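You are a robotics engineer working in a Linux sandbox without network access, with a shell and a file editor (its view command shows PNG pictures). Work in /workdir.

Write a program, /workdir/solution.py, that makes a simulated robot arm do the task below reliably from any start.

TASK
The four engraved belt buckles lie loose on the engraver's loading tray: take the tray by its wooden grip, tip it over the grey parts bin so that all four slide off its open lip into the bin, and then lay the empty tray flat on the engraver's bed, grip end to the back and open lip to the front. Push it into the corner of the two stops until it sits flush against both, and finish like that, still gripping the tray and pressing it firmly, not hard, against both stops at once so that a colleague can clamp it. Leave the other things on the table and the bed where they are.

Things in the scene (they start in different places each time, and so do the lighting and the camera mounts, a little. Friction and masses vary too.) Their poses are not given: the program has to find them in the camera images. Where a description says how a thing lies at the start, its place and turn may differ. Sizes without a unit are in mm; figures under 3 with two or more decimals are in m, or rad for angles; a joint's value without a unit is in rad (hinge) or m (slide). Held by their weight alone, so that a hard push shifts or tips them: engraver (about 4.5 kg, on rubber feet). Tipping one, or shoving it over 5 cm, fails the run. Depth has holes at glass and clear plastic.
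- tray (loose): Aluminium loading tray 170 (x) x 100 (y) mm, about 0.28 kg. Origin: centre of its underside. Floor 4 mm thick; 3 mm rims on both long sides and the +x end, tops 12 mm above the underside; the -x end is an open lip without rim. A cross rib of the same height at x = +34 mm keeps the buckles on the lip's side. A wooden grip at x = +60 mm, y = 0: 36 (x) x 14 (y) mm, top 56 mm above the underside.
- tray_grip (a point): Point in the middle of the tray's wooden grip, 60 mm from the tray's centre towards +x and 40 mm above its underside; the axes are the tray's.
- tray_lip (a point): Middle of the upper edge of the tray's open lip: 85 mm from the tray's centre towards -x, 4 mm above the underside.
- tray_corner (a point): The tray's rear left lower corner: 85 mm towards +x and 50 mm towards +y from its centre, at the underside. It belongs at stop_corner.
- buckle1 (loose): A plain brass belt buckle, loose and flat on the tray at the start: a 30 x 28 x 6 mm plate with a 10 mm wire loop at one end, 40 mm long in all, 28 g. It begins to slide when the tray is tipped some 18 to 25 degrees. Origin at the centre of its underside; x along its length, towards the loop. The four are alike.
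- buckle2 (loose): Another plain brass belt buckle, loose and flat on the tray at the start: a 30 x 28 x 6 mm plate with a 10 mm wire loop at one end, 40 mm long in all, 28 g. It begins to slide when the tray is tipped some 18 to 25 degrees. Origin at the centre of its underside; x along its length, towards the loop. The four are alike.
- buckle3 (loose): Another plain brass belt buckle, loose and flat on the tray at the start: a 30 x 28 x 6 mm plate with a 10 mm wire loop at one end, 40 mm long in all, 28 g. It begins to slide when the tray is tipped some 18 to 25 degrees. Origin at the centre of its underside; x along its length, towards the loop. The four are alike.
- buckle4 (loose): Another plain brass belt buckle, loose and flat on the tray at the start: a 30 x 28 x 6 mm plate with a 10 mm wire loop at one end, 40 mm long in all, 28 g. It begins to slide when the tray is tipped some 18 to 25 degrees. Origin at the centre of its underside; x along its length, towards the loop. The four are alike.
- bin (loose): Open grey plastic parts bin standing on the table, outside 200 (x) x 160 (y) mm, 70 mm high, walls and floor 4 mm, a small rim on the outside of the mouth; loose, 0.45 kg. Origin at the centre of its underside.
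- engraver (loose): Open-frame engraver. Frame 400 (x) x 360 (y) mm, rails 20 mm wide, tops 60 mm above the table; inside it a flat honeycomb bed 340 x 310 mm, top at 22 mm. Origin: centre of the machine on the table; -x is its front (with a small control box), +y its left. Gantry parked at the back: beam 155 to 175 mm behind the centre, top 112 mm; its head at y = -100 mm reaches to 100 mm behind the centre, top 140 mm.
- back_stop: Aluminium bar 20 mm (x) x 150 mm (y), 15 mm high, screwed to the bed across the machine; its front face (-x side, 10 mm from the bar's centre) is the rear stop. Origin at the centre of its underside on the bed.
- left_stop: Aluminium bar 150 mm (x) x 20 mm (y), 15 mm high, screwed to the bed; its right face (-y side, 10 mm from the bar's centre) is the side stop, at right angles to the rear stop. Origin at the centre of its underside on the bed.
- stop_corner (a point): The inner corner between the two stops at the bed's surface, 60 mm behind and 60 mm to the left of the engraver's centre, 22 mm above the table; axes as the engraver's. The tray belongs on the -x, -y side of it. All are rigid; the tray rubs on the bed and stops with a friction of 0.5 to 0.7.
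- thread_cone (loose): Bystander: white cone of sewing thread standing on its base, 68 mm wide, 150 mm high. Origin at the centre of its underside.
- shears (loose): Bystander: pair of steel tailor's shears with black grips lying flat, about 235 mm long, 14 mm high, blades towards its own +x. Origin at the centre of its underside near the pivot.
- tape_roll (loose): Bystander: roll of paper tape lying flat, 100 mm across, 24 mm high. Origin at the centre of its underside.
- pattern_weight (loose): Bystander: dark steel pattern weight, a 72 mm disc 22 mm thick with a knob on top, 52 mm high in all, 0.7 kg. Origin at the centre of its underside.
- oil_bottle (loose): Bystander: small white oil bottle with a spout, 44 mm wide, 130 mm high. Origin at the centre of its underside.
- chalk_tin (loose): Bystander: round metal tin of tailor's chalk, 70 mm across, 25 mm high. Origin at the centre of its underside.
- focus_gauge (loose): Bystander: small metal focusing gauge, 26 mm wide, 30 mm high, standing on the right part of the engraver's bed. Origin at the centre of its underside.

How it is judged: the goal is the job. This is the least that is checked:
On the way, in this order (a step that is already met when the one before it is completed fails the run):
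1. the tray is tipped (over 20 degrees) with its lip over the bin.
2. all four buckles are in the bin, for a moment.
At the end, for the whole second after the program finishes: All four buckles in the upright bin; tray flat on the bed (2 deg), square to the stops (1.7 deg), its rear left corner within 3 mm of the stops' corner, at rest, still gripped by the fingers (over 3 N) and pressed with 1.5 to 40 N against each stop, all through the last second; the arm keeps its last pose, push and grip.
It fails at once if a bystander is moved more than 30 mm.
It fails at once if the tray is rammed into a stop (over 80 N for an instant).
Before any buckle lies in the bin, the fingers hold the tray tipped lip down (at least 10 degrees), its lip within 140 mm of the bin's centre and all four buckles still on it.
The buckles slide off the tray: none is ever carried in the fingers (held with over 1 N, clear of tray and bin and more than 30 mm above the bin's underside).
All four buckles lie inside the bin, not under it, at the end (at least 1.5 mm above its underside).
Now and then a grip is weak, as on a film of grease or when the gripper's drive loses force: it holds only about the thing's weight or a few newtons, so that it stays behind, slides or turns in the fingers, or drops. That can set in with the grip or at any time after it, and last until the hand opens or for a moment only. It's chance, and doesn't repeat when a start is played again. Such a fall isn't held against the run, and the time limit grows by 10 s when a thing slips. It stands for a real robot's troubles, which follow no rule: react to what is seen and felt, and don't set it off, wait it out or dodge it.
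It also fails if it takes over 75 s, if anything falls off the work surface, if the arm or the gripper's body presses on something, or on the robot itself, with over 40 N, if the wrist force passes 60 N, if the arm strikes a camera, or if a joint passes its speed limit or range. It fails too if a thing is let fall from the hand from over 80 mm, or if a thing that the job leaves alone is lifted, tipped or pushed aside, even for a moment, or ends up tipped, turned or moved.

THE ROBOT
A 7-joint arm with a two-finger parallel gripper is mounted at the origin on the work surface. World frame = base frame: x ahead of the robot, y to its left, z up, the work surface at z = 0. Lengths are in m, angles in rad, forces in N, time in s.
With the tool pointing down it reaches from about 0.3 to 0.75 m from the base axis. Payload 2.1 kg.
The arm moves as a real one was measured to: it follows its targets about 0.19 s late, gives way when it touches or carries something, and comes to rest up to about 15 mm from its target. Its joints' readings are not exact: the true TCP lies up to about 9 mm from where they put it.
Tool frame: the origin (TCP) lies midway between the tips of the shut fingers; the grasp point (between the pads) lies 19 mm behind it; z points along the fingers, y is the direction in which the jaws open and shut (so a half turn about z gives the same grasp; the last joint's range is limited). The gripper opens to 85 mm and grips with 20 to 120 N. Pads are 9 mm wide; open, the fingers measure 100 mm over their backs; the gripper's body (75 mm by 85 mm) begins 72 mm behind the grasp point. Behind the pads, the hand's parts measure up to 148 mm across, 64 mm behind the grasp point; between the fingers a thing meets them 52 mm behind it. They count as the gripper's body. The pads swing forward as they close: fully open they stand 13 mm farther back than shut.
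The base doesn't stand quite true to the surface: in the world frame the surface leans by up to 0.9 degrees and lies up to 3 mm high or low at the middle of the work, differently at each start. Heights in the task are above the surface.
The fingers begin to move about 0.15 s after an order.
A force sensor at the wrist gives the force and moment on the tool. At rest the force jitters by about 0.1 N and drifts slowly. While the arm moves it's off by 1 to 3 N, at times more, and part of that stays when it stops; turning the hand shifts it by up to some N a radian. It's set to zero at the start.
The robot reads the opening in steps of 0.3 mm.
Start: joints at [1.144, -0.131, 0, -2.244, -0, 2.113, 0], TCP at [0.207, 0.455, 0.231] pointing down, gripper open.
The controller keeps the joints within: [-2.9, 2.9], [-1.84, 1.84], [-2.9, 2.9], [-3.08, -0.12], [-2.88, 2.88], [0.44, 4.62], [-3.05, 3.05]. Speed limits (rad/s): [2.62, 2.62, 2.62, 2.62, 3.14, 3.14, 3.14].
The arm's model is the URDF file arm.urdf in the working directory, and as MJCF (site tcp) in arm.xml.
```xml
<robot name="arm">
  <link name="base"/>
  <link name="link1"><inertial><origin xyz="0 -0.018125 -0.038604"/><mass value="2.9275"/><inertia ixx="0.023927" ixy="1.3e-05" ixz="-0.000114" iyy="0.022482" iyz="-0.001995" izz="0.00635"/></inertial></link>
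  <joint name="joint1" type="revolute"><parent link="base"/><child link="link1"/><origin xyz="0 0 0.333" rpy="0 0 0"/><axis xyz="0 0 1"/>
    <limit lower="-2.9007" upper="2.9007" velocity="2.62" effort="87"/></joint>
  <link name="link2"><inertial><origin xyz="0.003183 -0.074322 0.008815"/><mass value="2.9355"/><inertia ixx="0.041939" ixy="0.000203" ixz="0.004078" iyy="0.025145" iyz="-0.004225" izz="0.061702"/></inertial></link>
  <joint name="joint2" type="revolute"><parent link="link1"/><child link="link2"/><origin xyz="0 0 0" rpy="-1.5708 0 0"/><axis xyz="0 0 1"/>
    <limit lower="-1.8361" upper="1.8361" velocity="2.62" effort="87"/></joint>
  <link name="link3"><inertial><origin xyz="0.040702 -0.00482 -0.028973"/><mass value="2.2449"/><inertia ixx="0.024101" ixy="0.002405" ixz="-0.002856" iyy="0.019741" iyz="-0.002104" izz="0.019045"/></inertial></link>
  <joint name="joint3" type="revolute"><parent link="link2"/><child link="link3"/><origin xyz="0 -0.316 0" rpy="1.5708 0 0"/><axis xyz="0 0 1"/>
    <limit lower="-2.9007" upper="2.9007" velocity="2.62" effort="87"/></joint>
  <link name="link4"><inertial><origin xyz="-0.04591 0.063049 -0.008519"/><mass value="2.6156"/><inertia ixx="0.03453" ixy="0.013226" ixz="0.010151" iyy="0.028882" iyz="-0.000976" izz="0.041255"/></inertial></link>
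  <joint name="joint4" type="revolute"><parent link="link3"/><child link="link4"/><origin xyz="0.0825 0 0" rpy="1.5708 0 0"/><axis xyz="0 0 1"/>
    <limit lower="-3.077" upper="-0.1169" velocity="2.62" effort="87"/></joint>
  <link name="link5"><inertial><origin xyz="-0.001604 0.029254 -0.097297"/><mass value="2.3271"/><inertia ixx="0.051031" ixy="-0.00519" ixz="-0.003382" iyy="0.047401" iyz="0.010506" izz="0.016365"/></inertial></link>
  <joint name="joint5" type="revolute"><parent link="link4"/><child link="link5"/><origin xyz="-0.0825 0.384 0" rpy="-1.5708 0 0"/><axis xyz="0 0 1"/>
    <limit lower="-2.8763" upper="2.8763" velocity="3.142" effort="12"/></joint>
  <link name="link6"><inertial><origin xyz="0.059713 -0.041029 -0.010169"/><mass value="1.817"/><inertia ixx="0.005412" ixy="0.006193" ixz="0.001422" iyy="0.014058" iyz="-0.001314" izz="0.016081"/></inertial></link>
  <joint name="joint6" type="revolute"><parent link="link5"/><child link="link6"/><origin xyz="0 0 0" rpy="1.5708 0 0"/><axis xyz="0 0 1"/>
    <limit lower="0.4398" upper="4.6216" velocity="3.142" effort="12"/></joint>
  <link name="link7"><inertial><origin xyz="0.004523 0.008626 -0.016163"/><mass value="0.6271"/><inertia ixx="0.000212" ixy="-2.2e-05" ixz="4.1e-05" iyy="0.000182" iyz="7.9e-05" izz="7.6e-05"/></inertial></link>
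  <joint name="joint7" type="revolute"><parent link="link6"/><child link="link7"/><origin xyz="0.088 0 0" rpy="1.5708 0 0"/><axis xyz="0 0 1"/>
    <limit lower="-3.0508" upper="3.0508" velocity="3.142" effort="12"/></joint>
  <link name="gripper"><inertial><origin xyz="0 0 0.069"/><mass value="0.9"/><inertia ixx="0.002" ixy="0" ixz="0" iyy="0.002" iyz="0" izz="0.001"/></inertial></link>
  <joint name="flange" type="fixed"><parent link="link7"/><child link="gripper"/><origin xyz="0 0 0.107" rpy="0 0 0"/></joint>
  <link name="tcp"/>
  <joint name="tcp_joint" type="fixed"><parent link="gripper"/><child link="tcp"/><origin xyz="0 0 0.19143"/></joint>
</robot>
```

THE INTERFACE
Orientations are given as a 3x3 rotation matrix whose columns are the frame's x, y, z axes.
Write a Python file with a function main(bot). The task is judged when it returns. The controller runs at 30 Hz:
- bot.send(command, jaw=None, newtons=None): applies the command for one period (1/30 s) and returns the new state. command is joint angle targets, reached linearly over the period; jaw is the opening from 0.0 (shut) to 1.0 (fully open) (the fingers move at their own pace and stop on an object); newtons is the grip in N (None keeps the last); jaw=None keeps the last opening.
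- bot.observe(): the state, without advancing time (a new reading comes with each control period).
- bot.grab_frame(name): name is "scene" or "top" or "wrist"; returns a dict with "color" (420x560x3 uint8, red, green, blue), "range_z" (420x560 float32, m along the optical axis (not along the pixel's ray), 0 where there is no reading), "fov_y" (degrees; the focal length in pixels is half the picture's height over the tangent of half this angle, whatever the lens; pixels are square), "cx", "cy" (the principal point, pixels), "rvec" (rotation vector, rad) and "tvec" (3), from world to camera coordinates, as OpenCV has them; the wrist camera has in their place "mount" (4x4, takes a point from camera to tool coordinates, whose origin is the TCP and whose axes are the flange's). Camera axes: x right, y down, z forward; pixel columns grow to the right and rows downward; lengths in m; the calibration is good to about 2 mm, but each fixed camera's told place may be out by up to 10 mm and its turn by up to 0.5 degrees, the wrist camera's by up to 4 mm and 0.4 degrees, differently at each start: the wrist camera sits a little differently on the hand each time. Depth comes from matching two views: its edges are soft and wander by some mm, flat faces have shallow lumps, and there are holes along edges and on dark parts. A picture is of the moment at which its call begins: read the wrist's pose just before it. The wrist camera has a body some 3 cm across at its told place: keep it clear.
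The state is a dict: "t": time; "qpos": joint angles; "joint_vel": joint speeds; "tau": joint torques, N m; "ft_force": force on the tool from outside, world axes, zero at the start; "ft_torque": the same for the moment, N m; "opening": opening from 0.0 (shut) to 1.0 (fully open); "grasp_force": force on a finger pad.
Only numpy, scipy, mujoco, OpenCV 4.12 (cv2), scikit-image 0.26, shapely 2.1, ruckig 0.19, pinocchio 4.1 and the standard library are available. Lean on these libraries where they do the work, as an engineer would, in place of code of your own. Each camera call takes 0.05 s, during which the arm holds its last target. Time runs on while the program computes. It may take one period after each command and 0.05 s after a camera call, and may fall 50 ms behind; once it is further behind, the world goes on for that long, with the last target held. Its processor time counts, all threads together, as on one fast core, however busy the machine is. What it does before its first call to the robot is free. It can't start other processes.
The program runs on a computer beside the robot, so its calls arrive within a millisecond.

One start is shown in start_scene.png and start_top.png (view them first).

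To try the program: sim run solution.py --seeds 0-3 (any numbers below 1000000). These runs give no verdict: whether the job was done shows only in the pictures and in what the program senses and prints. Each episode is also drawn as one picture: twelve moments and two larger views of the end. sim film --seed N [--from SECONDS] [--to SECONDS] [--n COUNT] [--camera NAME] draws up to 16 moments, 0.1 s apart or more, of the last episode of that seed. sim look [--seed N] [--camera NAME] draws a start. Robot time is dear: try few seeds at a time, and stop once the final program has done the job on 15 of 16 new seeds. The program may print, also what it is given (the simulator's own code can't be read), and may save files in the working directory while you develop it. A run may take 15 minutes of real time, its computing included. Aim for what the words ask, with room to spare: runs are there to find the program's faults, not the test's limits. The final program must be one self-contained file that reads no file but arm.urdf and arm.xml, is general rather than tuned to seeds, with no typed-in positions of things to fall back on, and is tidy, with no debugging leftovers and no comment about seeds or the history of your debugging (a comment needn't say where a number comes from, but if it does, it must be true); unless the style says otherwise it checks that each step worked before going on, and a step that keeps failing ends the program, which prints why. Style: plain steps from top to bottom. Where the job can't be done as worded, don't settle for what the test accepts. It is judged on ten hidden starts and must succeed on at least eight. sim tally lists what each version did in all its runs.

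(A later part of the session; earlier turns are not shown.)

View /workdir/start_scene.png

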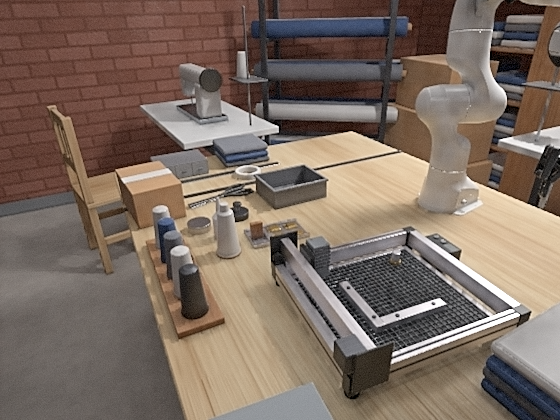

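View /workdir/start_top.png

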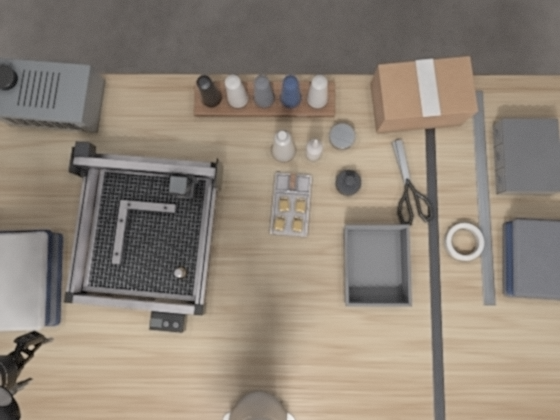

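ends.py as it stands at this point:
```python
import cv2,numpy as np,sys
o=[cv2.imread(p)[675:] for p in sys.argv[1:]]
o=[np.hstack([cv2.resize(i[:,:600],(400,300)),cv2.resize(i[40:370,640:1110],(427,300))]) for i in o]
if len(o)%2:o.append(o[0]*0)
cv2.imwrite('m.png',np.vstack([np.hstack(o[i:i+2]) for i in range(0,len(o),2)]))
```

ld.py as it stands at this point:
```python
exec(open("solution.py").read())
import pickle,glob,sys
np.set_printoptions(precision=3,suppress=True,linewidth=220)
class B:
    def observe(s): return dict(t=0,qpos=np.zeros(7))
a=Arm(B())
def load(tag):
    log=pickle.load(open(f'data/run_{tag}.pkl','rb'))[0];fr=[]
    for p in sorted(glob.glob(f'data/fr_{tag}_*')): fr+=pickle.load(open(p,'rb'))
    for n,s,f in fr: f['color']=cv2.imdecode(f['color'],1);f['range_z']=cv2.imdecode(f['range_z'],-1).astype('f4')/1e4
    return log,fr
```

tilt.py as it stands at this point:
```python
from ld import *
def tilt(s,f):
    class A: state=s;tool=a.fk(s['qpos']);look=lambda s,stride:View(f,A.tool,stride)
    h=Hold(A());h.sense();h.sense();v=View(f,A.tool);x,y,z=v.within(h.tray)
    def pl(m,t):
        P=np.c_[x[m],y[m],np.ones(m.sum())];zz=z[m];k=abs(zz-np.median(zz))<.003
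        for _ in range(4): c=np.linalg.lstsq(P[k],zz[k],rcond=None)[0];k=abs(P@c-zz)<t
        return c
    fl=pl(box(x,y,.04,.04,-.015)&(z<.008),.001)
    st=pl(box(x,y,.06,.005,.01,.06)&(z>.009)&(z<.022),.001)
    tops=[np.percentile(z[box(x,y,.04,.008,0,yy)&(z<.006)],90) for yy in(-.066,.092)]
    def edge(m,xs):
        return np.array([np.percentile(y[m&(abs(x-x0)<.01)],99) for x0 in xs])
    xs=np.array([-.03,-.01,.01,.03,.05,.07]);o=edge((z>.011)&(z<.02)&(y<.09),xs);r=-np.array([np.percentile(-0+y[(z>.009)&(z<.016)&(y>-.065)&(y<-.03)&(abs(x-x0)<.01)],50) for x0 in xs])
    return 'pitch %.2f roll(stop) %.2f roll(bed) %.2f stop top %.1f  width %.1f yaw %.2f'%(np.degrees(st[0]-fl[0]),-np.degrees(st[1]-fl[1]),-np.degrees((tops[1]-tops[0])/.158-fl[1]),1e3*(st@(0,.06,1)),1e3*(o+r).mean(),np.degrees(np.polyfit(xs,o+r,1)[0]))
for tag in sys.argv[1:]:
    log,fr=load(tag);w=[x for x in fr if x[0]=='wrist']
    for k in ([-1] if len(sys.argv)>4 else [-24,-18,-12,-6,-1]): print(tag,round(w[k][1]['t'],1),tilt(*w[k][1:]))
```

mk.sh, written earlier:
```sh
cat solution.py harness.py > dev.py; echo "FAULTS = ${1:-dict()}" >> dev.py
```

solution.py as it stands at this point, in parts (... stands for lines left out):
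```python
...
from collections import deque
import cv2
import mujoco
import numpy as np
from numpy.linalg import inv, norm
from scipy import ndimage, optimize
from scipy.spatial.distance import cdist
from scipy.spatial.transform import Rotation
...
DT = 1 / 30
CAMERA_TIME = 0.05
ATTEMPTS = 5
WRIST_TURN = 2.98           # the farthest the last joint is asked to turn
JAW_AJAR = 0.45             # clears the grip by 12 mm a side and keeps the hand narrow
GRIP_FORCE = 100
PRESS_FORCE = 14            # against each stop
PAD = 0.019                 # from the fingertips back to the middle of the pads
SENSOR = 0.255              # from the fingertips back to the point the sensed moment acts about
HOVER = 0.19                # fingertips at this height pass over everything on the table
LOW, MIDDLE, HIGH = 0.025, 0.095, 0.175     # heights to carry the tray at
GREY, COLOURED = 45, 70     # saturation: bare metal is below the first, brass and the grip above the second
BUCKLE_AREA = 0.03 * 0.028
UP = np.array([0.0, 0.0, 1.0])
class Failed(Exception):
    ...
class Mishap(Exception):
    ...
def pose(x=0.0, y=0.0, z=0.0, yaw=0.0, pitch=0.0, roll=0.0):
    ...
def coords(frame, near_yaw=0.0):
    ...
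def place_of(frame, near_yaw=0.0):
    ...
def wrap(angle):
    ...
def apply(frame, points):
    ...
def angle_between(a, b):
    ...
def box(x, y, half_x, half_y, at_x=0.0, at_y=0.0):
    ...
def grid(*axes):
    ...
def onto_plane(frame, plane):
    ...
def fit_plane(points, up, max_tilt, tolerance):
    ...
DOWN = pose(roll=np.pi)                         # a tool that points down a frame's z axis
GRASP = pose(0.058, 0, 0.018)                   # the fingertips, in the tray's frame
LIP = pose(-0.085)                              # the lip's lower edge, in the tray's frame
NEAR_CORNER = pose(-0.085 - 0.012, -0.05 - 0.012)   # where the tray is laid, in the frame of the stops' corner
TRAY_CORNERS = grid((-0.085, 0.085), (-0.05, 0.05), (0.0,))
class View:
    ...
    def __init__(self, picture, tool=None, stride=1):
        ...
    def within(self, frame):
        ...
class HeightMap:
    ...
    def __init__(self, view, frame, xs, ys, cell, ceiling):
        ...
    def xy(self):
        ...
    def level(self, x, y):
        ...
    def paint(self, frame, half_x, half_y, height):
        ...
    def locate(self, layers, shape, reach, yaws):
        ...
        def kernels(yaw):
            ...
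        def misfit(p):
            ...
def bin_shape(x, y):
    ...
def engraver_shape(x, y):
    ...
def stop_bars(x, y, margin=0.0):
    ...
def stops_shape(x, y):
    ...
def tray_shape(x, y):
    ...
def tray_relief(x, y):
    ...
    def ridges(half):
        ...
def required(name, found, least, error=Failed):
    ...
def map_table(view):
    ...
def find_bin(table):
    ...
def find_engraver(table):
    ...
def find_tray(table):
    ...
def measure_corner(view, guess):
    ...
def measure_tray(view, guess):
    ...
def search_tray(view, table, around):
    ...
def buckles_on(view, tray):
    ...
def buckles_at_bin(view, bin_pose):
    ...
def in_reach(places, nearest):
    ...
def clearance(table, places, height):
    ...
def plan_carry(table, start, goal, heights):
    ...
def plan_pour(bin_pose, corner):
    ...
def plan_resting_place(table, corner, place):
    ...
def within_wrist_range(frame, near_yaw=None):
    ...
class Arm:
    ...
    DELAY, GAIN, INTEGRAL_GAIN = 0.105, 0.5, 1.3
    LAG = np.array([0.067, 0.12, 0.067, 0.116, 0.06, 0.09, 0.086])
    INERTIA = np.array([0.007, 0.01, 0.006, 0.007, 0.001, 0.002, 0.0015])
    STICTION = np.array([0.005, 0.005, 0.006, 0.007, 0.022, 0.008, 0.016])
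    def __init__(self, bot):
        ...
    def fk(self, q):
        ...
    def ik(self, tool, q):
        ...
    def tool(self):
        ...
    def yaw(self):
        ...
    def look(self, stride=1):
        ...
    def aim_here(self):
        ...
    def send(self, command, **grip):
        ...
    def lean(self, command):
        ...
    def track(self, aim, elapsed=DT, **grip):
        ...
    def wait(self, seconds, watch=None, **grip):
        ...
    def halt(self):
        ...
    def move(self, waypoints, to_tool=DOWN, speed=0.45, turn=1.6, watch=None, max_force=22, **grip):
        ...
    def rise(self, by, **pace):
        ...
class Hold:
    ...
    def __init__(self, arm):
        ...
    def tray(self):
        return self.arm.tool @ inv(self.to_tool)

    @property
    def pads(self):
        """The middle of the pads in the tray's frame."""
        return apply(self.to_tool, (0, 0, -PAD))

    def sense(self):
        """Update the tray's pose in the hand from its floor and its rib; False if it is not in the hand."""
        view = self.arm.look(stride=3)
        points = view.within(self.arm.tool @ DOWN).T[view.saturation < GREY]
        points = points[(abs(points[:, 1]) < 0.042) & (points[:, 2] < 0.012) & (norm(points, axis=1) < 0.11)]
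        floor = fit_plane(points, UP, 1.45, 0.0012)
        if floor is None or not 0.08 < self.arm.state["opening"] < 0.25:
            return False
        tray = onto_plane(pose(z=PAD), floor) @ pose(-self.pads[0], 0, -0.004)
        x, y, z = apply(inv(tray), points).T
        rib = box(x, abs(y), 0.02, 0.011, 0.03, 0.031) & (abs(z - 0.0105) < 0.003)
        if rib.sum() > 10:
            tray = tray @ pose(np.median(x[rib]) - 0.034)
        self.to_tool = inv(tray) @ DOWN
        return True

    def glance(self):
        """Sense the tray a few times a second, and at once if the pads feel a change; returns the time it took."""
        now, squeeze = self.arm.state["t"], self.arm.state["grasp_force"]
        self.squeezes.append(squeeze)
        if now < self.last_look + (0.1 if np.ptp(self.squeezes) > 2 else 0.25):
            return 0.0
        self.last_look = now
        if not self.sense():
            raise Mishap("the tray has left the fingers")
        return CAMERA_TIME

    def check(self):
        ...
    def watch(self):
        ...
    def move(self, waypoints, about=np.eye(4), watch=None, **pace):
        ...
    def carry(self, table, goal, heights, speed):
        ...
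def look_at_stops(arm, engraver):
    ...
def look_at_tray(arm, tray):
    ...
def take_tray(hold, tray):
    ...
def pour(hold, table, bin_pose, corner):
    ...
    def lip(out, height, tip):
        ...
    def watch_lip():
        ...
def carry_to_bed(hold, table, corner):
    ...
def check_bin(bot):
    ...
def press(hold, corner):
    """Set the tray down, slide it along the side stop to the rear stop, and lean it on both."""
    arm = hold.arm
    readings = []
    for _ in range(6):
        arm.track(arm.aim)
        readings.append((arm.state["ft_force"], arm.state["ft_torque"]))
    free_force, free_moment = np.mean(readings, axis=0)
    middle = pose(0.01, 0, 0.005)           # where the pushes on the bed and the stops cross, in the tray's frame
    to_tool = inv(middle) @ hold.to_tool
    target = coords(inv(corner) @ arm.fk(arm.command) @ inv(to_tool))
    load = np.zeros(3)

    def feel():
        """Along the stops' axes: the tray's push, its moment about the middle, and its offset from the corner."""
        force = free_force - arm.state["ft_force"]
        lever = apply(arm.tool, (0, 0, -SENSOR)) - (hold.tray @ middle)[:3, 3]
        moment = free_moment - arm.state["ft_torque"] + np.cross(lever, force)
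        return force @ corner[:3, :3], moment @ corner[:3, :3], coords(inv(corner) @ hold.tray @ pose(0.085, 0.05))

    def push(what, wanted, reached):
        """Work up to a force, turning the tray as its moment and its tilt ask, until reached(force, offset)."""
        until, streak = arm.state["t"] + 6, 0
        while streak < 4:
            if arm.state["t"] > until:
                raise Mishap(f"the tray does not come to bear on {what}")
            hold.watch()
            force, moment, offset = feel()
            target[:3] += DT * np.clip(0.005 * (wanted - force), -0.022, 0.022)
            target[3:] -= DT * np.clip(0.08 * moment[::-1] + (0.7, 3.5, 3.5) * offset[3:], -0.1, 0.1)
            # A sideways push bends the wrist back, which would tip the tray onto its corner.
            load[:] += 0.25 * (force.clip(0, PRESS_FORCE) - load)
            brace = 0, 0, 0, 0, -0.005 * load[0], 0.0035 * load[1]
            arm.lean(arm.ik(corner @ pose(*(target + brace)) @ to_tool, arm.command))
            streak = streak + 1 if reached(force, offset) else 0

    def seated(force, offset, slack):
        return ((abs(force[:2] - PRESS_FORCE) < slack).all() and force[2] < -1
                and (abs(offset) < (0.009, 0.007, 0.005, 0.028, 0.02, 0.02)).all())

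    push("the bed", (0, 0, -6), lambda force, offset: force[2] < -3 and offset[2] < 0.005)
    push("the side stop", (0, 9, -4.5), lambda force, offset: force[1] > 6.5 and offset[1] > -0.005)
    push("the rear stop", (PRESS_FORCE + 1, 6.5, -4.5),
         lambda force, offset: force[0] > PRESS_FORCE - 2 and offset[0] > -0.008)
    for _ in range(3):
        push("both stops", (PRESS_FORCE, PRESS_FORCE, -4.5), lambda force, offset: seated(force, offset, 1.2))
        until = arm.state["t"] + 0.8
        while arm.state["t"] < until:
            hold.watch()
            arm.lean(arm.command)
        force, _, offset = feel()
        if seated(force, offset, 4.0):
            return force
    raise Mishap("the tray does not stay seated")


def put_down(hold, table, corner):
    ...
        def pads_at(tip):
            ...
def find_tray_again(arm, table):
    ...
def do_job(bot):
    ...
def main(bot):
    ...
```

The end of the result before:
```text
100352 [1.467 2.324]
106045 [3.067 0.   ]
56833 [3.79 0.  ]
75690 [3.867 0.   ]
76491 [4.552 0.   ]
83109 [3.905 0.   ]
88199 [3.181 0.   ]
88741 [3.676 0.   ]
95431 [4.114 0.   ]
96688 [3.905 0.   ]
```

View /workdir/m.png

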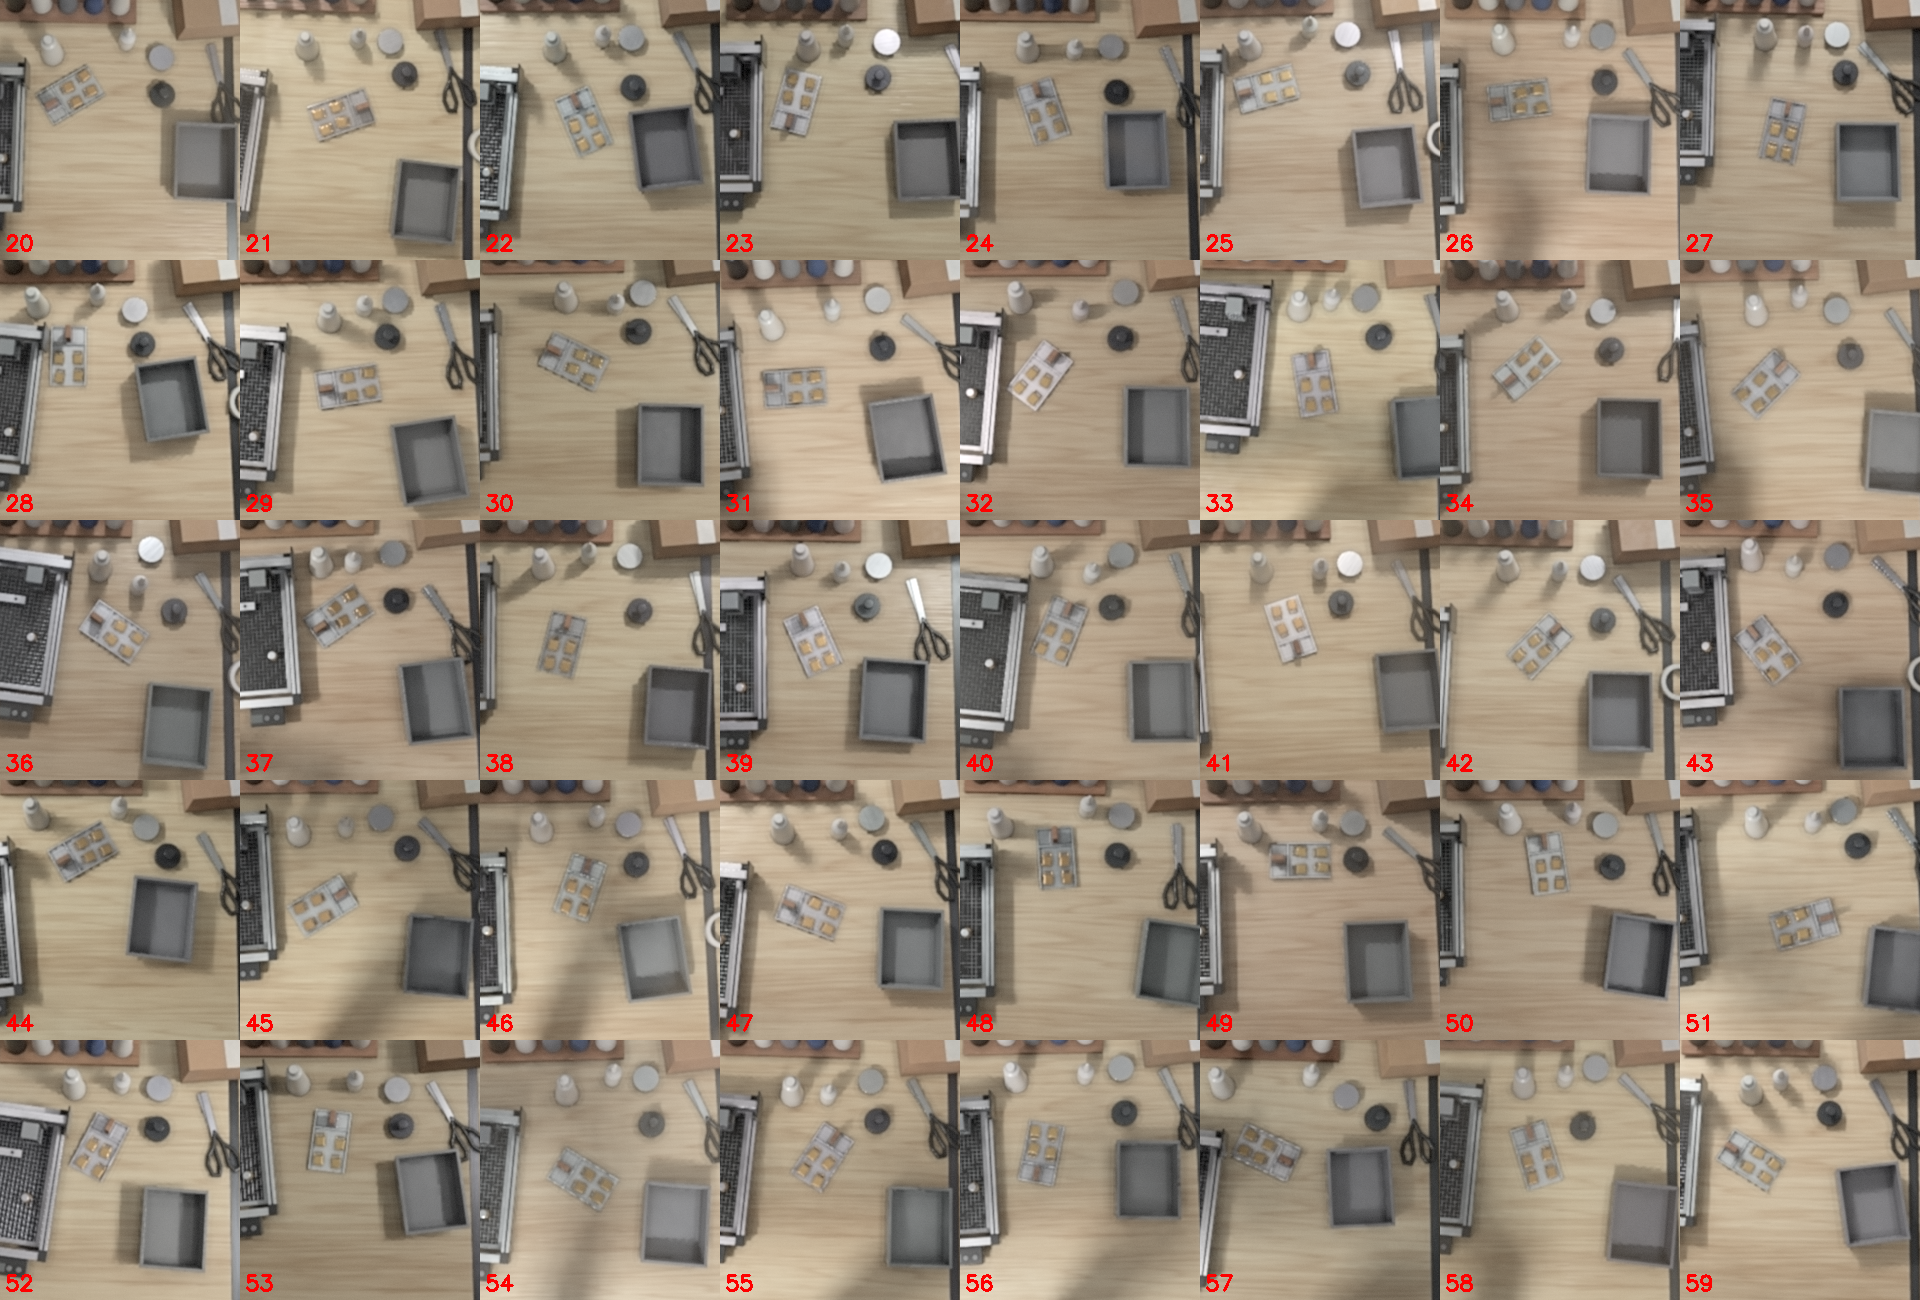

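```bash
cd /workdir; sh mk.sh '{100352:("lip",1.4,99,.162,True)}'; sim run dev.py --seeds 3,21,28,37,48,56 | tee out.txt | grep -v -e required -e measure_tray; python ends.py $(grep drawn out.txt | awk '{print $NF}')
```

View /workdir/m.png

```text
seed 3: ran (43.08 s, 1.67 s of it while the program computed)
  peaks (forces smoothed over 0.04 s; joint_speed as a share of its limit): {'wrist_N': 20.76, 'joint_speed': 0.71}
  printed:
    tag 100352 fault ('lip', 1.4, 99, 0.162, True)
       3.7 buckles_on 4.29
       7.2 take_tray [ 0.06  -0.     0.02  -0.     0.001 -0.004]
       7.2 plan_carry [[0.483, -0.005, 0.025, 0.997], [0.429, -0.085, 0.024, 1.225], [0.375, -0.166, 0.024, 1.453]]
    At 10.9 s the tray has turned 35 degrees and slid 8 mm.
       11.2 plan_resting_place (array([ 0.377, -0.185,  1.457]), array([ 0.377, -0.17 , -0.001,  1.457,  0.   ,  0.   ]))
    While putting the tray down: the hand met something in its way.
       13.1 put_down [0.044 0.    0.033 0.015 0.706 0.023]
       16.7 buckles_on 4.45
       20.2 take_tray [ 0.058 -0.     0.019 -0.     0.002 -0.002]
       20.2 plan_carry [[0.375, -0.169, 0.024, 1.421], [0.375, -0.167, 0.024, 1.437], [0.375, -0.166, 0.024, 1.453]]
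       26.8 buckles_on 0.0
       28.0 pour [0.057 0.    0.022 0.    0.024 0.003]
       28.0 plan_carry [[0.37, -0.218, 0.094, 1.447], [0.399, 0.045, 0.094, 0.732], [0.429, 0.309, 0.093, 0.017]]
       32.3 carry_to_bed [0.057 0.    0.022 0.    0.025 0.004]
       32.3 buckles_at_bin [3.45 0.  ]
       41.1 press (array([15.3, 13.5, -7.1]), array([-2.75,  1.23,  0.83, -0.12,  0.17, -0.33]))
    Done: pressing with 15.3 N on the rear stop and 13.5 N on the side stop.
seed 21: ran (32.74 s, 1.01 s of it while the program computed)
  peaks (forces smoothed over 0.04 s; joint_speed as a share of its limit): {'wrist_N': 19.28, 'joint_speed': 0.68}
  printed:
    tag 101498 fault None
       4.4 buckles_on 4.5
       8.0 take_tray [ 0.062  0.     0.021 -0.    -0.     0.003]
       8.0 plan_carry [[0.533, -0.115, 0.03, -1.203], [0.364, -0.076, 0.032, 0.814], [0.321, -0.158, 0.032, 1.463]]
       16.8 buckles_on 0.0
       18.1 pour [ 0.061 -0.     0.021 -0.     0.028 -0.002]
       18.1 plan_carry [[0.316, -0.211, 0.102, 1.454], [0.37, 0.041, 0.101, 0.677], [0.424, 0.293, 0.1, -0.1]]
       22.2 carry_to_bed [ 0.061 -0.     0.021 -0.     0.028 -0.003]
       22.2 buckles_at_bin [4.69 0.  ]
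       30.9 press (array([14. , 13.3, -4.9]), array([-3.07, -0.65,  0.68, -0.54,  0.14, -0.26]))
    Done: pressing with 14.0 N on the rear stop and 13.3 N on the side stop.
seed 28: ran (32.95 s, 1.07 s of it while the program computed)
  peaks (forces smoothed over 0.04 s; joint_speed as a share of its limit): {'wrist_N': 19.44, 'joint_speed': 0.66}
  printed:
    tag 74849 fault None
       3.8 buckles_on 4.4
       7.3 take_tray [ 0.062 -0.     0.023  0.    -0.003 -0.001]
       7.3 plan_carry [[0.608, -0.018, 0.032, -0.025], [0.564, -0.053, 0.031, -0.086], [0.457, -0.109, 0.03, 1.713]]
       15.7 buckles_on 0.0
       17.0 pour [ 0.061 -0.     0.023 -0.     0.027 -0.001]
       17.0 plan_carry [[0.467, -0.163, 0.1, 1.705], [0.446, 0.163, 0.101, 0.275], [0.47, 0.254, 0.101, -0.115]]
       21.4 carry_to_bed [ 0.061 -0.     0.023 -0.     0.026 -0.002]
       21.4 buckles_at_bin [4.36 0.  ]
       31.2 press (array([14.2, 13. , -4.7]), array([-1.88,  2.6 , -0.57, -0.21,  0.13, -0.25]))
    Done: pressing with 14.2 N on the rear stop and 13.0 N on the side stop.
seed 37: ran (32.03 s, 0.88 s of it while the program computed)
  peaks (forces smoothed over 0.04 s; joint_speed as a share of its limit): {'wrist_N': 21.36, 'joint_speed': 0.68}
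  printed:
    tag 70944 fault None
       5.1 buckles_on 4.19
       8.6 take_tray [ 0.059 -0.     0.021 -0.     0.    -0.004]
       8.6 plan_carry [[0.601, -0.097, 0.024, 2.165], [0.51, -0.119, 0.025, 1.491], [0.343, -0.159, 0.026, 1.68]]
       16.2 buckles_on 0.0
       17.5 pour [ 0.058 -0.     0.021 -0.     0.021 -0.001]
       17.5 plan_carry [[0.351, -0.212, 0.096, 1.675], [0.438, -0.009, 0.094, 0.864], [0.526, 0.193, 0.092, 0.052]]
       21.4 carry_to_bed [ 0.058 -0.     0.021 -0.     0.021 -0.002]
       21.4 buckles_at_bin [3.2 0. ]
       30.2 press (array([15.6, 14.1, -6.1]), array([-2.96,  1.48,  0.69, -0.58,  0.3 , -0.23]))
    Done: pressing with 15.6 N on the rear stop and 14.1 N on the side stop.
seed 48: ran (32.01 s, 0.71 s of it while the program computed)
  peaks (forces smoothed over 0.04 s; joint_speed as a share of its limit): {'wrist_N': 20.85, 'joint_speed': 0.66}
  printed:
    tag 87170 fault None
       3.9 buckles_on 4.35
       7.4 take_tray [ 0.06   0.     0.022 -0.    -0.002  0.001]
       7.4 plan_carry [[0.641, -0.074, 0.025, 0.102], [0.385, -0.182, 0.026, 1.451], [0.385, -0.195, 0.026, 1.449]]
       15.4 buckles_on 0.0
       16.6 pour [ 0.06  -0.     0.022 -0.     0.016 -0.001]
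       16.6 plan_carry [[0.382, -0.249, 0.097, 1.442], [0.402, 0.009, 0.094, 0.741], [0.423, 0.267, 0.09, 0.039]]
       20.8 carry_to_bed [0.06  0.    0.022 0.    0.014 0.   ]
       20.8 buckles_at_bin [4.36 0.  ]
       30.3 press (array([15.2, 13.5, -6.2]), array([-2.  ,  4.61,  0.04,  0.09,  0.16, -0.17]))
    Done: pressing with 15.2 N on the rear stop and 13.5 N on the side stop.
seed 56: ran (32.88 s, 0.95 s of it while the program computed)
  peaks (forces smoothed over 0.04 s; joint_speed as a share of its limit): {'wrist_N': 20.55, 'joint_speed': 0.69}
  printed:
    tag 60767 fault None
       5.5 buckles_on 4.24
       9.3 take_tray [0.058 0.    0.02  0.    0.004 0.   ]
       9.3 plan_carry [[0.545, -0.025, 0.027, 2.94], [0.494, -0.058, 0.027, 1.817], [0.471, -0.122, 0.028, 1.538]]
       17.0 buckles_on 0.0
       18.3 pour [ 0.056 -0.     0.023 -0.     0.044 -0.   ]
       18.3 plan_carry [[0.471, -0.176, 0.099, 1.53], [0.462, 0.052, 0.096, 0.791], [0.453, 0.28, 0.093, 0.052]]
       22.2 carry_to_bed [0.056 0.    0.023 0.    0.043 0.001]
       22.2 buckles_at_bin [4.5 0. ]
       31.2 press (array([14.7, 13.9, -5.9]), array([-2.45, -0.72,  0.56, -0.27,  0.16, -0.26]))
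    Done: pressing with 14.7 N on the rear stop and 13.9 N on the side stop.
seed 3 drawn, picture: /workdir/pics/film_35_3.png
seed 21 drawn, picture: /workdir/pics/film_35_21.png
seed 28 drawn, picture: /workdir/pics/film_35_28.png
seed 37 drawn, picture: /workdir/pics/film_35_37.png
seed 48 drawn, picture: /workdir/pics/film_35_48.png
seed 56 drawn, picture: /workdir/pics/film_35_56.png
6 run
```

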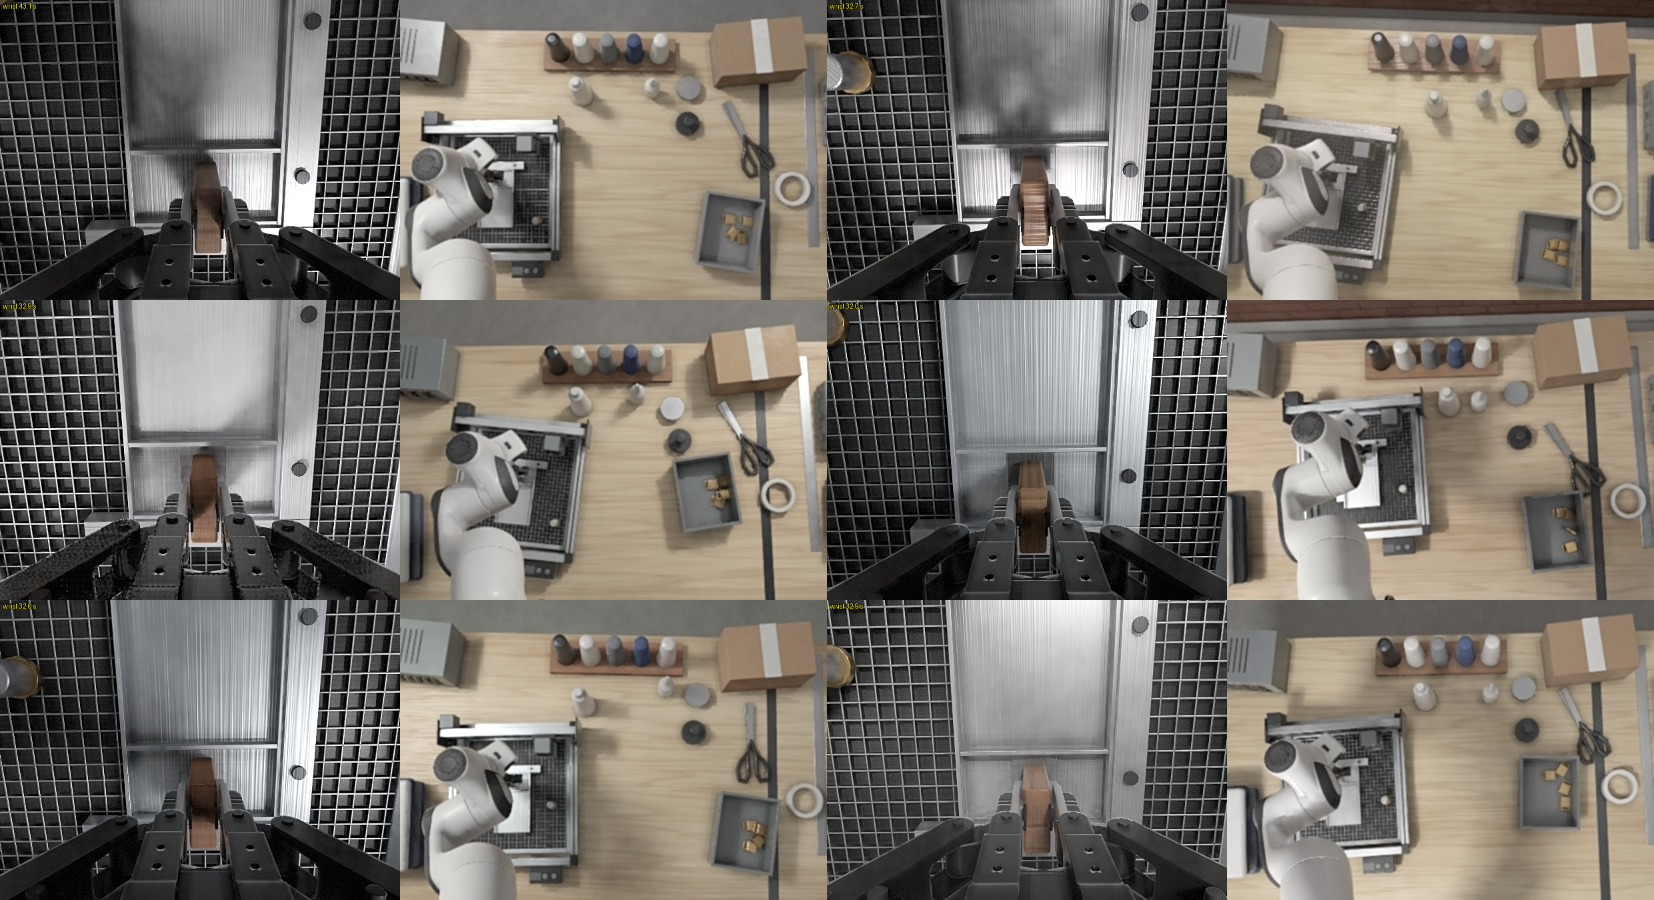

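```bash
cd /workdir; grep -A8 "seed 56: ran" out.txt | head -3; grep measure_tray out.txt | tail -2; python - <<'E'
s=open('solution.py').read()
a=s.index("    def sense(self):");b=s.index("    def glance(self):")
s=s[:a]+'''    def sense(self):
        """Update the tray's pose in the hand from its floor, rib and right rim; False if it is not in the hand."""
        view = self.arm.look(stride=3)
        points = view.within(self.arm.tool @ DOWN).T[view.saturation < GREY]
        points = points[(points[:, 2] < 0.012) & (norm(points, axis=1) < 0.11)]
        floor = fit_plane(points[abs(points[:, 1]) < 0.042], UP, 1.45, 0.0012)
        if floor is None or not 0.08 < self.arm.state["opening"] < 0.25:
            return False
        tray = onto_plane(pose(z=PAD), floor) @ pose(*-self.pads[:2], -0.004)
        x, y, z = apply(inv(tray), points).T
        ridge = abs(z - 0.0105) < 0.003
        rib = x[ridge & box(x, abs(y), 0.02, 0.009, 0.03, 0.029)]
        rim = y[ridge & box(x, y, 0.03, 0.01, 0.0, -0.0485) & (points[:, 1] < -0.038)]
        if len(rib) > 10:
            tray = tray @ pose(x=np.median(rib) - 0.034)
        if len(rim) > 10:
            tray = tray @ pose(y=np.median(rim) + 0.0485)
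        self.to_tool = inv(tray) @ DOWN
        return True

'''.replace(" & (points[:, 1] < -0.038)","").replace("box(x, y, 0.03, 0.01, 0.0, -0.0485)","box(x, y, 0.03, 0.008, 0.0, -0.0485)")+s[b:]
s=s.replace("offset[1] > -0.005","offset[1] > -0.007").replace("(0.009, 0.007, 0.005, 0.028","(0.009, 0.008, 0.006, 0.028")
open('solution.py','w').write(s)
E
cat > t11.py <<'E'
from ld import *
for tag in (87170,74849,101498,70944,60767,96688,88199):
    log,fr=load(tag);e=find_engraver(map_table(View(fr[0][2])))
    n,s,f=fr[1];c=measure_corner(View(f,a.fk(s['qpos'])),e@pose(.06,.06,.022))
    class A:
        def look(s,stride): return View(s.f,s.tool,stride)
    h=Hold(A());P=[]
    for n,s,f in fr:
        if n=='wrist' and s['opening']<.15:
            h.arm.state,h.arm.f,h.arm.tool=s,f,a.fk(s['qpos']);assert h.sense();P.append(h.pads*1e3)
    print(tag,np.min(P,0),np.max(P,0),coords(inv(c)@h.tray@pose(.085,.05))*([1e3]*3+[57.3]*3))
E
python t11.py; python tilt.py 87170 74849 101498 70944 60767; awk 'length>120' solution.py; sed -n '/^class Hold/,$p' solution.py
```

```text
seed 56: ran (32.88 s, 0.95 s of it while the program computed)
  peaks (forces smoothed over 0.04 s; joint_speed as a share of its limit): {'wrist_N': 20.55, 'joint_speed': 0.69}
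  printed:
       5.5 measure_tray (array([ 0.547, -0.029,  0.002,  2.937,  0.02 ,  0.013]), np.float64(0.6))
       7.0 measure_tray (array([ 0.545, -0.027,  0.002,  2.937,  0.02 ,  0.015]), np.float64(0.56))
87170 [59.964 -0.209 40.408] [60.317  1.721 40.754] [-1.988  2.99   0.022  0.082  0.209 -0.168]
74849 [61.298 -2.276 42.025] [62.35   1.299 42.358] [-1.72   1.599 -0.496 -0.185  0.136 -0.166]
101498 [61.384 -2.062 39.988] [62.012 -0.062 40.363] [-3.106 -0.382  0.629 -0.511  0.091 -0.304]
70944 [57.809 -0.907 39.505] [58.953  0.678 39.932] [-2.984  0.9    0.817 -0.57   0.247 -0.201]
60767 [56.374 -3.132 39.38 ] [57.707 -1.466 41.832] [-2.126  0.886  0.565 -0.333  0.148 -0.298]
96688 [60.652  0.365 40.178] [61.473  2.215 40.726] [-2.241  0.48  -0.241 -0.82   0.104 -0.175]
88199 [59.693 -3.287 39.933] [60.881 -0.795 40.709] [-2.947  2.269  0.195 -0.472  0.089 -0.369]
87170 30.1 pitch 0.28 roll(stop) -0.63 roll(bed) -0.46 stop top 14.8  width 117.0 yaw -0.03
74849 31.1 pitch 0.13 roll(stop) -0.60 roll(bed) -0.45 stop top 15.1  width 116.9 yaw -0.38
101498 30.9 pitch 0.11 roll(stop) -0.03 roll(bed) -0.56 stop top 15.1  width 117.7 yaw 0.20
70944 30.1 pitch 0.30 roll(stop) -0.21 roll(bed) -0.39 stop top 14.8  width 118.0 yaw -0.09
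60767 31.0 pitch 0.23 roll(stop) -0.13 roll(bed) -0.55 stop top 15.1  width 118.0 yaw 0.10
class Hold:
    """The tray in the fingers: where it sits, and a watch on its staying there."""

    def __init__(self, arm):
        self.arm, self.last_look, self.squeezes = arm, 0.0, deque(maxlen=6)
        self.to_tool = self.taken = GRASP @ DOWN        # the tool in the tray's frame: now, and when gripped

    @property
    def tray(self):
        return self.arm.tool @ inv(self.to_tool)

    @property
    def pads(self):
        """The middle of the pads in the tray's frame."""
        return apply(self.to_tool, (0, 0, -PAD))

    def sense(self):
        """Update the tray's pose in the hand from its floor, rib and right rim; False if it is not in the hand."""
        view = self.arm.look(stride=3)
        points = view.within(self.arm.tool @ DOWN).T[view.saturation < GREY]
        points = points[(points[:, 2] < 0.012) & (norm(points, axis=1) < 0.11)]
        floor = fit_plane(points[abs(points[:, 1]) < 0.042], UP, 1.45, 0.0012)
        if floor is None or not 0.08 < self.arm.state["opening"] < 0.25:
            return False
        tray = onto_plane(pose(z=PAD), floor) @ pose(*-self.pads[:2], -0.004)
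        x, y, z = apply(inv(tray), points).T
        ridge = abs(z - 0.0105) < 0.003
        rib = x[ridge & box(x, abs(y), 0.02, 0.009, 0.03, 0.029)]
        rim = y[ridge & box(x, y, 0.03, 0.008, 0.0, -0.0485)]
        if len(rib) > 10:
            tray = tray @ pose(x=np.median(rib) - 0.034)
        if len(rim) > 10:
            tray = tray @ pose(y=np.median(rim) + 0.0485)
        self.to_tool = inv(tray) @ DOWN
        return True

    def glance(self):
        """Sense the tray a few times a second, and at once if the pads feel a change; returns the time it took."""
        now, squeeze = self.arm.state["t"], self.arm.state["grasp_force"]
        self.squeezes.append(squeeze)
        if now < self.last_look + (0.1 if np.ptp(self.squeezes) > 2 else 0.25):
            return 0.0
        self.last_look = now
        if not self.sense():
            raise Mishap("the tray has left the fingers")
        return CAMERA_TIME

    def check(self):
        """Raise a Mishap unless the tray is held firmly and sits as it was taken."""
        turned = angle_between(self.to_tool[:3, 2], self.taken[:3, 2])
        slid = norm(self.pads - apply(self.taken, (0, 0, -PAD)))
        if turned > 0.1 or slid > 0.007:
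            raise Mishap(f"the tray has turned {np.degrees(turned):.0f} degrees and slid {slid * 1000:.0f} mm")
        if self.arm.state["grasp_force"] < 0.3 * GRIP_FORCE:
            raise Mishap("the grip has lost its force")

    def watch(self):
        took = self.glance()
        self.check()
        return took

    def move(self, waypoints, about=np.eye(4), watch=None, **pace):
        """Lead the tray, or a frame fixed in it, through waypoints."""
        self.arm.move(waypoints, inv(about) @ self.to_tool, watch=watch or self.watch, **pace)

    def carry(self, table, goal, heights, speed):
        """Lift the tray, level it and carry it to an (x, y, yaw); returns the world height it arrives at."""
        tray = self.tray
        route = plan_carry(table, place_of(tray, self.arm.yaw), goal, heights)
        if tray[2, 2] < np.cos(0.08):
            self.arm.rise(max(route[0][2] - apply(tray, TRAY_CORNERS)[:, 2].min(), 0.01), speed=0.2, watch=self.watch)
        self.move(route[:1], speed=0.2, turn=0.9)
        self.move(route[1:], speed=speed)
        return route[-1][2]


# ---------------------------------------------------------------- the steps

def look_at_stops(arm, engraver):
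    corner = engraver @ pose(0.06, 0.06, 0.022)
    arm.move([within_wrist_range(corner @ pose(-0.01, -0.04, HOVER - 0.022))], speed=0.5)
    arm.wait(0.3)
    return measure_corner(arm.look(), corner)


def look_at_tray(arm, tray):
    """From above the tray: its exact pose, and the number of buckles on it."""
    arm.move([within_wrist_range(tray @ pose(0.045, 0, HOVER))], speed=0.5, turn=1.8, jaw=JAW_AJAR)
    arm.wait(0.3)
    view = arm.look()
    tray = required("tray with the wrist camera", measure_tray(view, tray), 0.33)
    return tray, buckles_on(view, tray)


def take_tray(hold, tray):
    arm = hold.arm
    arm.move([within_wrist_range(tray @ GRASP @ pose(z=0.07), arm.yaw)], speed=0.25)
    arm.wait(0.3)
    tray = required("tray under the fingers", measure_tray(arm.look(), tray), 0.33, Mishap)
    arm.move([within_wrist_range(tray @ GRASP, arm.yaw)], speed=0.12, max_force=10)
    arm.wait(0.2)
    for jaw in np.linspace(0.3, 0.1, 12):
        arm.track(arm.aim, jaw=jaw, newtons=GRIP_FORCE)
    arm.wait(0.35, jaw=0.0)
    if not hold.sense():
        raise Mishap("the fingers did not close on the grip")
    hold.taken = hold.to_tool


def pour(hold, table, bin_pose, corner):
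    arm = hold.arm
    yaw, clear = plan_pour(bin_pose, corner)

    def lip(out, height, tip):
        return (*(bin_pose[:3, 3] + (out * np.cos(yaw), out * np.sin(yaw), height)), yaw, -np.radians(tip))

    def watch_lip():
        """With its lip in the bin's mouth, even a tray that slips empties into the bin."""
        took = hold.glance()
        x, y, _ = (inv(bin_pose) @ hold.tray @ LIP)[:3, 3]
        if not box(x, y, 0.096, 0.076):
            hold.check()
        return took

    # The loaded tray stays low and goes over the wall lip first, so that a slip does not spill it.
    beside = place_of(pose(*lip(clear, 0, 0)) @ inv(LIP), yaw)
    height = hold.carry(table, beside, (LOW, MIDDLE, HIGH), speed=0.3) - bin_pose[2, 3]
    if height < 0.09:
        hold.move([lip(clear, 0.085, -22)], LIP, speed=0.2, turn=0.7)
    hold.move([lip(clear - 0.055, max(height, 0.106), -22), lip(0.005, 0.09, 3), lip(0.005, 0.072, 15)],
              LIP, watch_lip, speed=0.15, turn=0.9)
    for tip in 38, 48:
        arm.move([lip(0.005, 0.058, tip)], inv(LIP) @ hold.taken, turn=0.6, watch=hold.glance)
        arm.wait(0.5, hold.glance)
        if buckles_on(arm.look(), hold.tray) < 0.15:
            hold.move([lip(0.02, MIDDLE, 20), lip(0.05, MIDDLE, 0)], LIP, turn=1.3)
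            return
    raise Failed("buckles stay on the tray however far it is tipped")


def carry_to_bed(hold, table, corner):
    """Bring the tray to just above the bed, a little short of both stops."""
    spot = corner @ NEAR_CORNER
    if (abs(coords(inv(spot) @ hold.tray)) > (0.025, 0.025, 0.008, 0.12, 0.06, 0.06)).any():
        hold.carry(table, place_of(spot), (MIDDLE, HIGH), speed=0.45)
        hold.move([coords(spot @ pose(z=0.026))], speed=0.22)
    hold.move([coords(spot @ pose(z=0.007))], speed=0.12)
    hold.arm.wait(0.3, hold.watch)


def check_bin(bot):
    """With the arm over the engraver, the top camera has a clear view of the bin."""
    view = View(bot.grab_frame("top"))
    inside, around = buckles_at_bin(view, find_bin(map_table(view)))
    if inside < 1 or (inside < 3.5 and around > 0.4):
        raise Failed("buckles have missed the bin, and they may not be picked up by hand")


def press(hold, corner):
    """Set the tray down, slide it along the side stop to the rear stop, and lean it on both."""
    arm = hold.arm
    readings = []
    for _ in range(6):
        arm.track(arm.aim)
        readings.append((arm.state["ft_force"], arm.state["ft_torque"]))
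    free_force, free_moment = np.mean(readings, axis=0)
    middle = pose(0.01, 0, 0.005)           # where the pushes on the bed and the stops cross, in the tray's frame
    to_tool = inv(middle) @ hold.to_tool
    target = coords(inv(corner) @ arm.fk(arm.command) @ inv(to_tool))
    load = np.zeros(3)

    def feel():
        """Along the stops' axes: the tray's push, its moment about the middle, and its offset from the corner."""
        force = free_force - arm.state["ft_force"]
        lever = apply(arm.tool, (0, 0, -SENSOR)) - (hold.tray @ middle)[:3, 3]
        moment = free_moment - arm.state["ft_torque"] + np.cross(lever, force)
        return force @ corner[:3, :3], moment @ corner[:3, :3], coords(inv(corner) @ hold.tray @ pose(0.085, 0.05))

    def push(what, wanted, reached):
        """Work up to a force, turning the tray as its moment and its tilt ask, until reached(force, offset)."""
        until, streak = arm.state["t"] + 6, 0
        while streak < 4:
            if arm.state["t"] > until:
                raise Mishap(f"the tray does not come to bear on {what}")
            hold.watch()
            force, moment, offset = feel()
            target[:3] += DT * np.clip(0.005 * (wanted - force), -0.022, 0.022)
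            target[3:] -= DT * np.clip(0.08 * moment[::-1] + (0.7, 3.5, 3.5) * offset[3:], -0.1, 0.1)
            # A sideways push bends the wrist back, which would tip the tray onto its corner.
            load[:] += 0.25 * (force.clip(0, PRESS_FORCE) - load)
            brace = 0, 0, 0, 0, -0.005 * load[0], 0.0035 * load[1]
            arm.lean(arm.ik(corner @ pose(*(target + brace)) @ to_tool, arm.command))
            streak = streak + 1 if reached(force, offset) else 0

    def seated(force, offset, slack):
        return ((abs(force[:2] - PRESS_FORCE) < slack).all() and force[2] < -1
                and (abs(offset) < (0.009, 0.008, 0.006, 0.028, 0.02, 0.02)).all())

    push("the bed", (0, 0, -6), lambda force, offset: force[2] < -3 and offset[2] < 0.005)
    push("the side stop", (0, 9, -4.5), lambda force, offset: force[1] > 6.5 and offset[1] > -0.007)
    push("the rear stop", (PRESS_FORCE + 1, 6.5, -4.5),
         lambda force, offset: force[0] > PRESS_FORCE - 2 and offset[0] > -0.008)
    for _ in range(3):
        push("both stops", (PRESS_FORCE, PRESS_FORCE, -4.5), lambda force, offset: seated(force, offset, 1.2))
        until = arm.state["t"] + 0.8
        while arm.state["t"] < until:
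            hold.watch()
            arm.lean(arm.command)
        force, _, offset = feel()
        if seated(force, offset, 4.0):
            return force
    raise Mishap("the tray does not stay seated")


def put_down(hold, table, corner):
    """Lay a tray that is still between the fingers, however it hangs, on the nearest free spot, and let go."""
    arm = hold.arm
    arm.halt()
    if hold.sense():
        lip = coords(hold.tray @ LIP, arm.yaw)
        place = place_of(pose(*lip[:4]) @ inv(LIP), arm.yaw)
        spot = plan_resting_place(table, corner, place)
        yaw = coords(spot, arm.yaw)[3]
        at_pads = DOWN @ pose(z=PAD)

        def pads_at(tip):
            """The pads' place when the tray stands tipped on its lip at the spot."""
            return apply(spot @ LIP @ pose(pitch=-tip) @ inv(LIP), hold.pads)

        try:
            if norm((place_of(spot, arm.yaw) - place) * (1, 1, 0.15)) > 0.045:
                height = table.level(*place[:2]) + 0.24         # even a tray that hangs straight down clears the bin
                arm.rise(max(height - PAD - arm.tool[2, 3], 0.0), speed=0.3, watch=hold.glance)
                arm.move([(*pads_at(max(-lip[4], 0))[:2], height, yaw)], at_pads, speed=0.3, watch=hold.glance)
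            tip = max(-coords(hold.tray)[4], 0.0)
            tips = np.linspace(tip, 0, 2 + int(tip / 0.4))
            # A light grip lets the tray swing level about its lip.
            arm.move([(*pads_at(t), yaw) for t in tips], at_pads, speed=0.2, max_force=14, newtons=20)
            arm.wait(0.15)
        except Mishap as why:
            print(f"While putting the tray down: {why}.")
            arm.halt()
    arm.wait(0.5, jaw=JAW_AJAR)


def find_tray_again(arm, table):
    """Back away upwards and look for the tray below."""
    lost_at = arm.tool[:3, 3]
    arm.move([coords(arm.fk(arm.aim) @ DOWN @ pose(z=0.06), arm.yaw)], speed=0.2)
    above = pose(lost_at[0], lost_at[1], table.level(*lost_at[:2]) + 0.29, arm.yaw)
    for along in 0.0, -0.1, 0.1:
        place = coords(above @ pose(along), arm.yaw)
        place[:2] *= np.clip(norm(place[:2]), 0.33, 0.7) / norm(place[:2])
        arm.move([place], speed=0.4, jaw=1.0)
        arm.wait(0.3)
        tray, score = search_tray(arm.look(), table, lost_at)
        if score > 0.35:
            return tray
    raise Failed("the tray does not lie where its grip can be taken")


def do_job(bot):
    arm = Arm(bot)

    # Find everything from above, then measure the stops and the tray from near.
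    table = map_table(View(bot.grab_frame("top")))
    bin_from_above, engraver, tray_from_above = find_bin(table), find_engraver(table), find_tray(table)
    corner = look_at_stops(arm, engraver)
    tray, buckles = look_at_tray(arm, tray_from_above)

    # The tray, seen by both cameras, ties the top camera's map to the arm.
    table.paint(tray_from_above, 0.093, 0.058, 0.0)
    table.paint(bin_from_above, 0.1, 0.08, 0.07)
    shift = pose(*(tray - tray_from_above)[:3, 3])
    table.frame, bin_pose = shift @ table.frame, shift @ bin_from_above

    for attempts_left in reversed(range(ATTEMPTS)):
        hold = Hold(arm)
        try:
            take_tray(hold, tray)
            if buckles > 0.3:
                pour(hold, table, bin_pose, corner)
            carry_to_bed(hold, table, corner)
            check_bin(bot)
            force = press(hold, corner)
            print(f"Done: pressing with {force[0]:.1f} N on the rear stop and {force[1]:.1f} N on the side stop.")
            return
        except Mishap as why:
            print(f"At {arm.state['t']:.1f} s {why}.")
        put_down(hold, table, corner)
        if attempts_left:
            tray, buckles = look_at_tray(arm, find_tray_again(arm, table))
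    raise Failed(f"{ATTEMPTS} attempts went wrong")


def main(bot):
    try:
        do_job(bot)
    except (Failed, Mishap) as why:
        print(f"Stopped: {why}.")
        bot.send(bot.observe()["qpos"])
```

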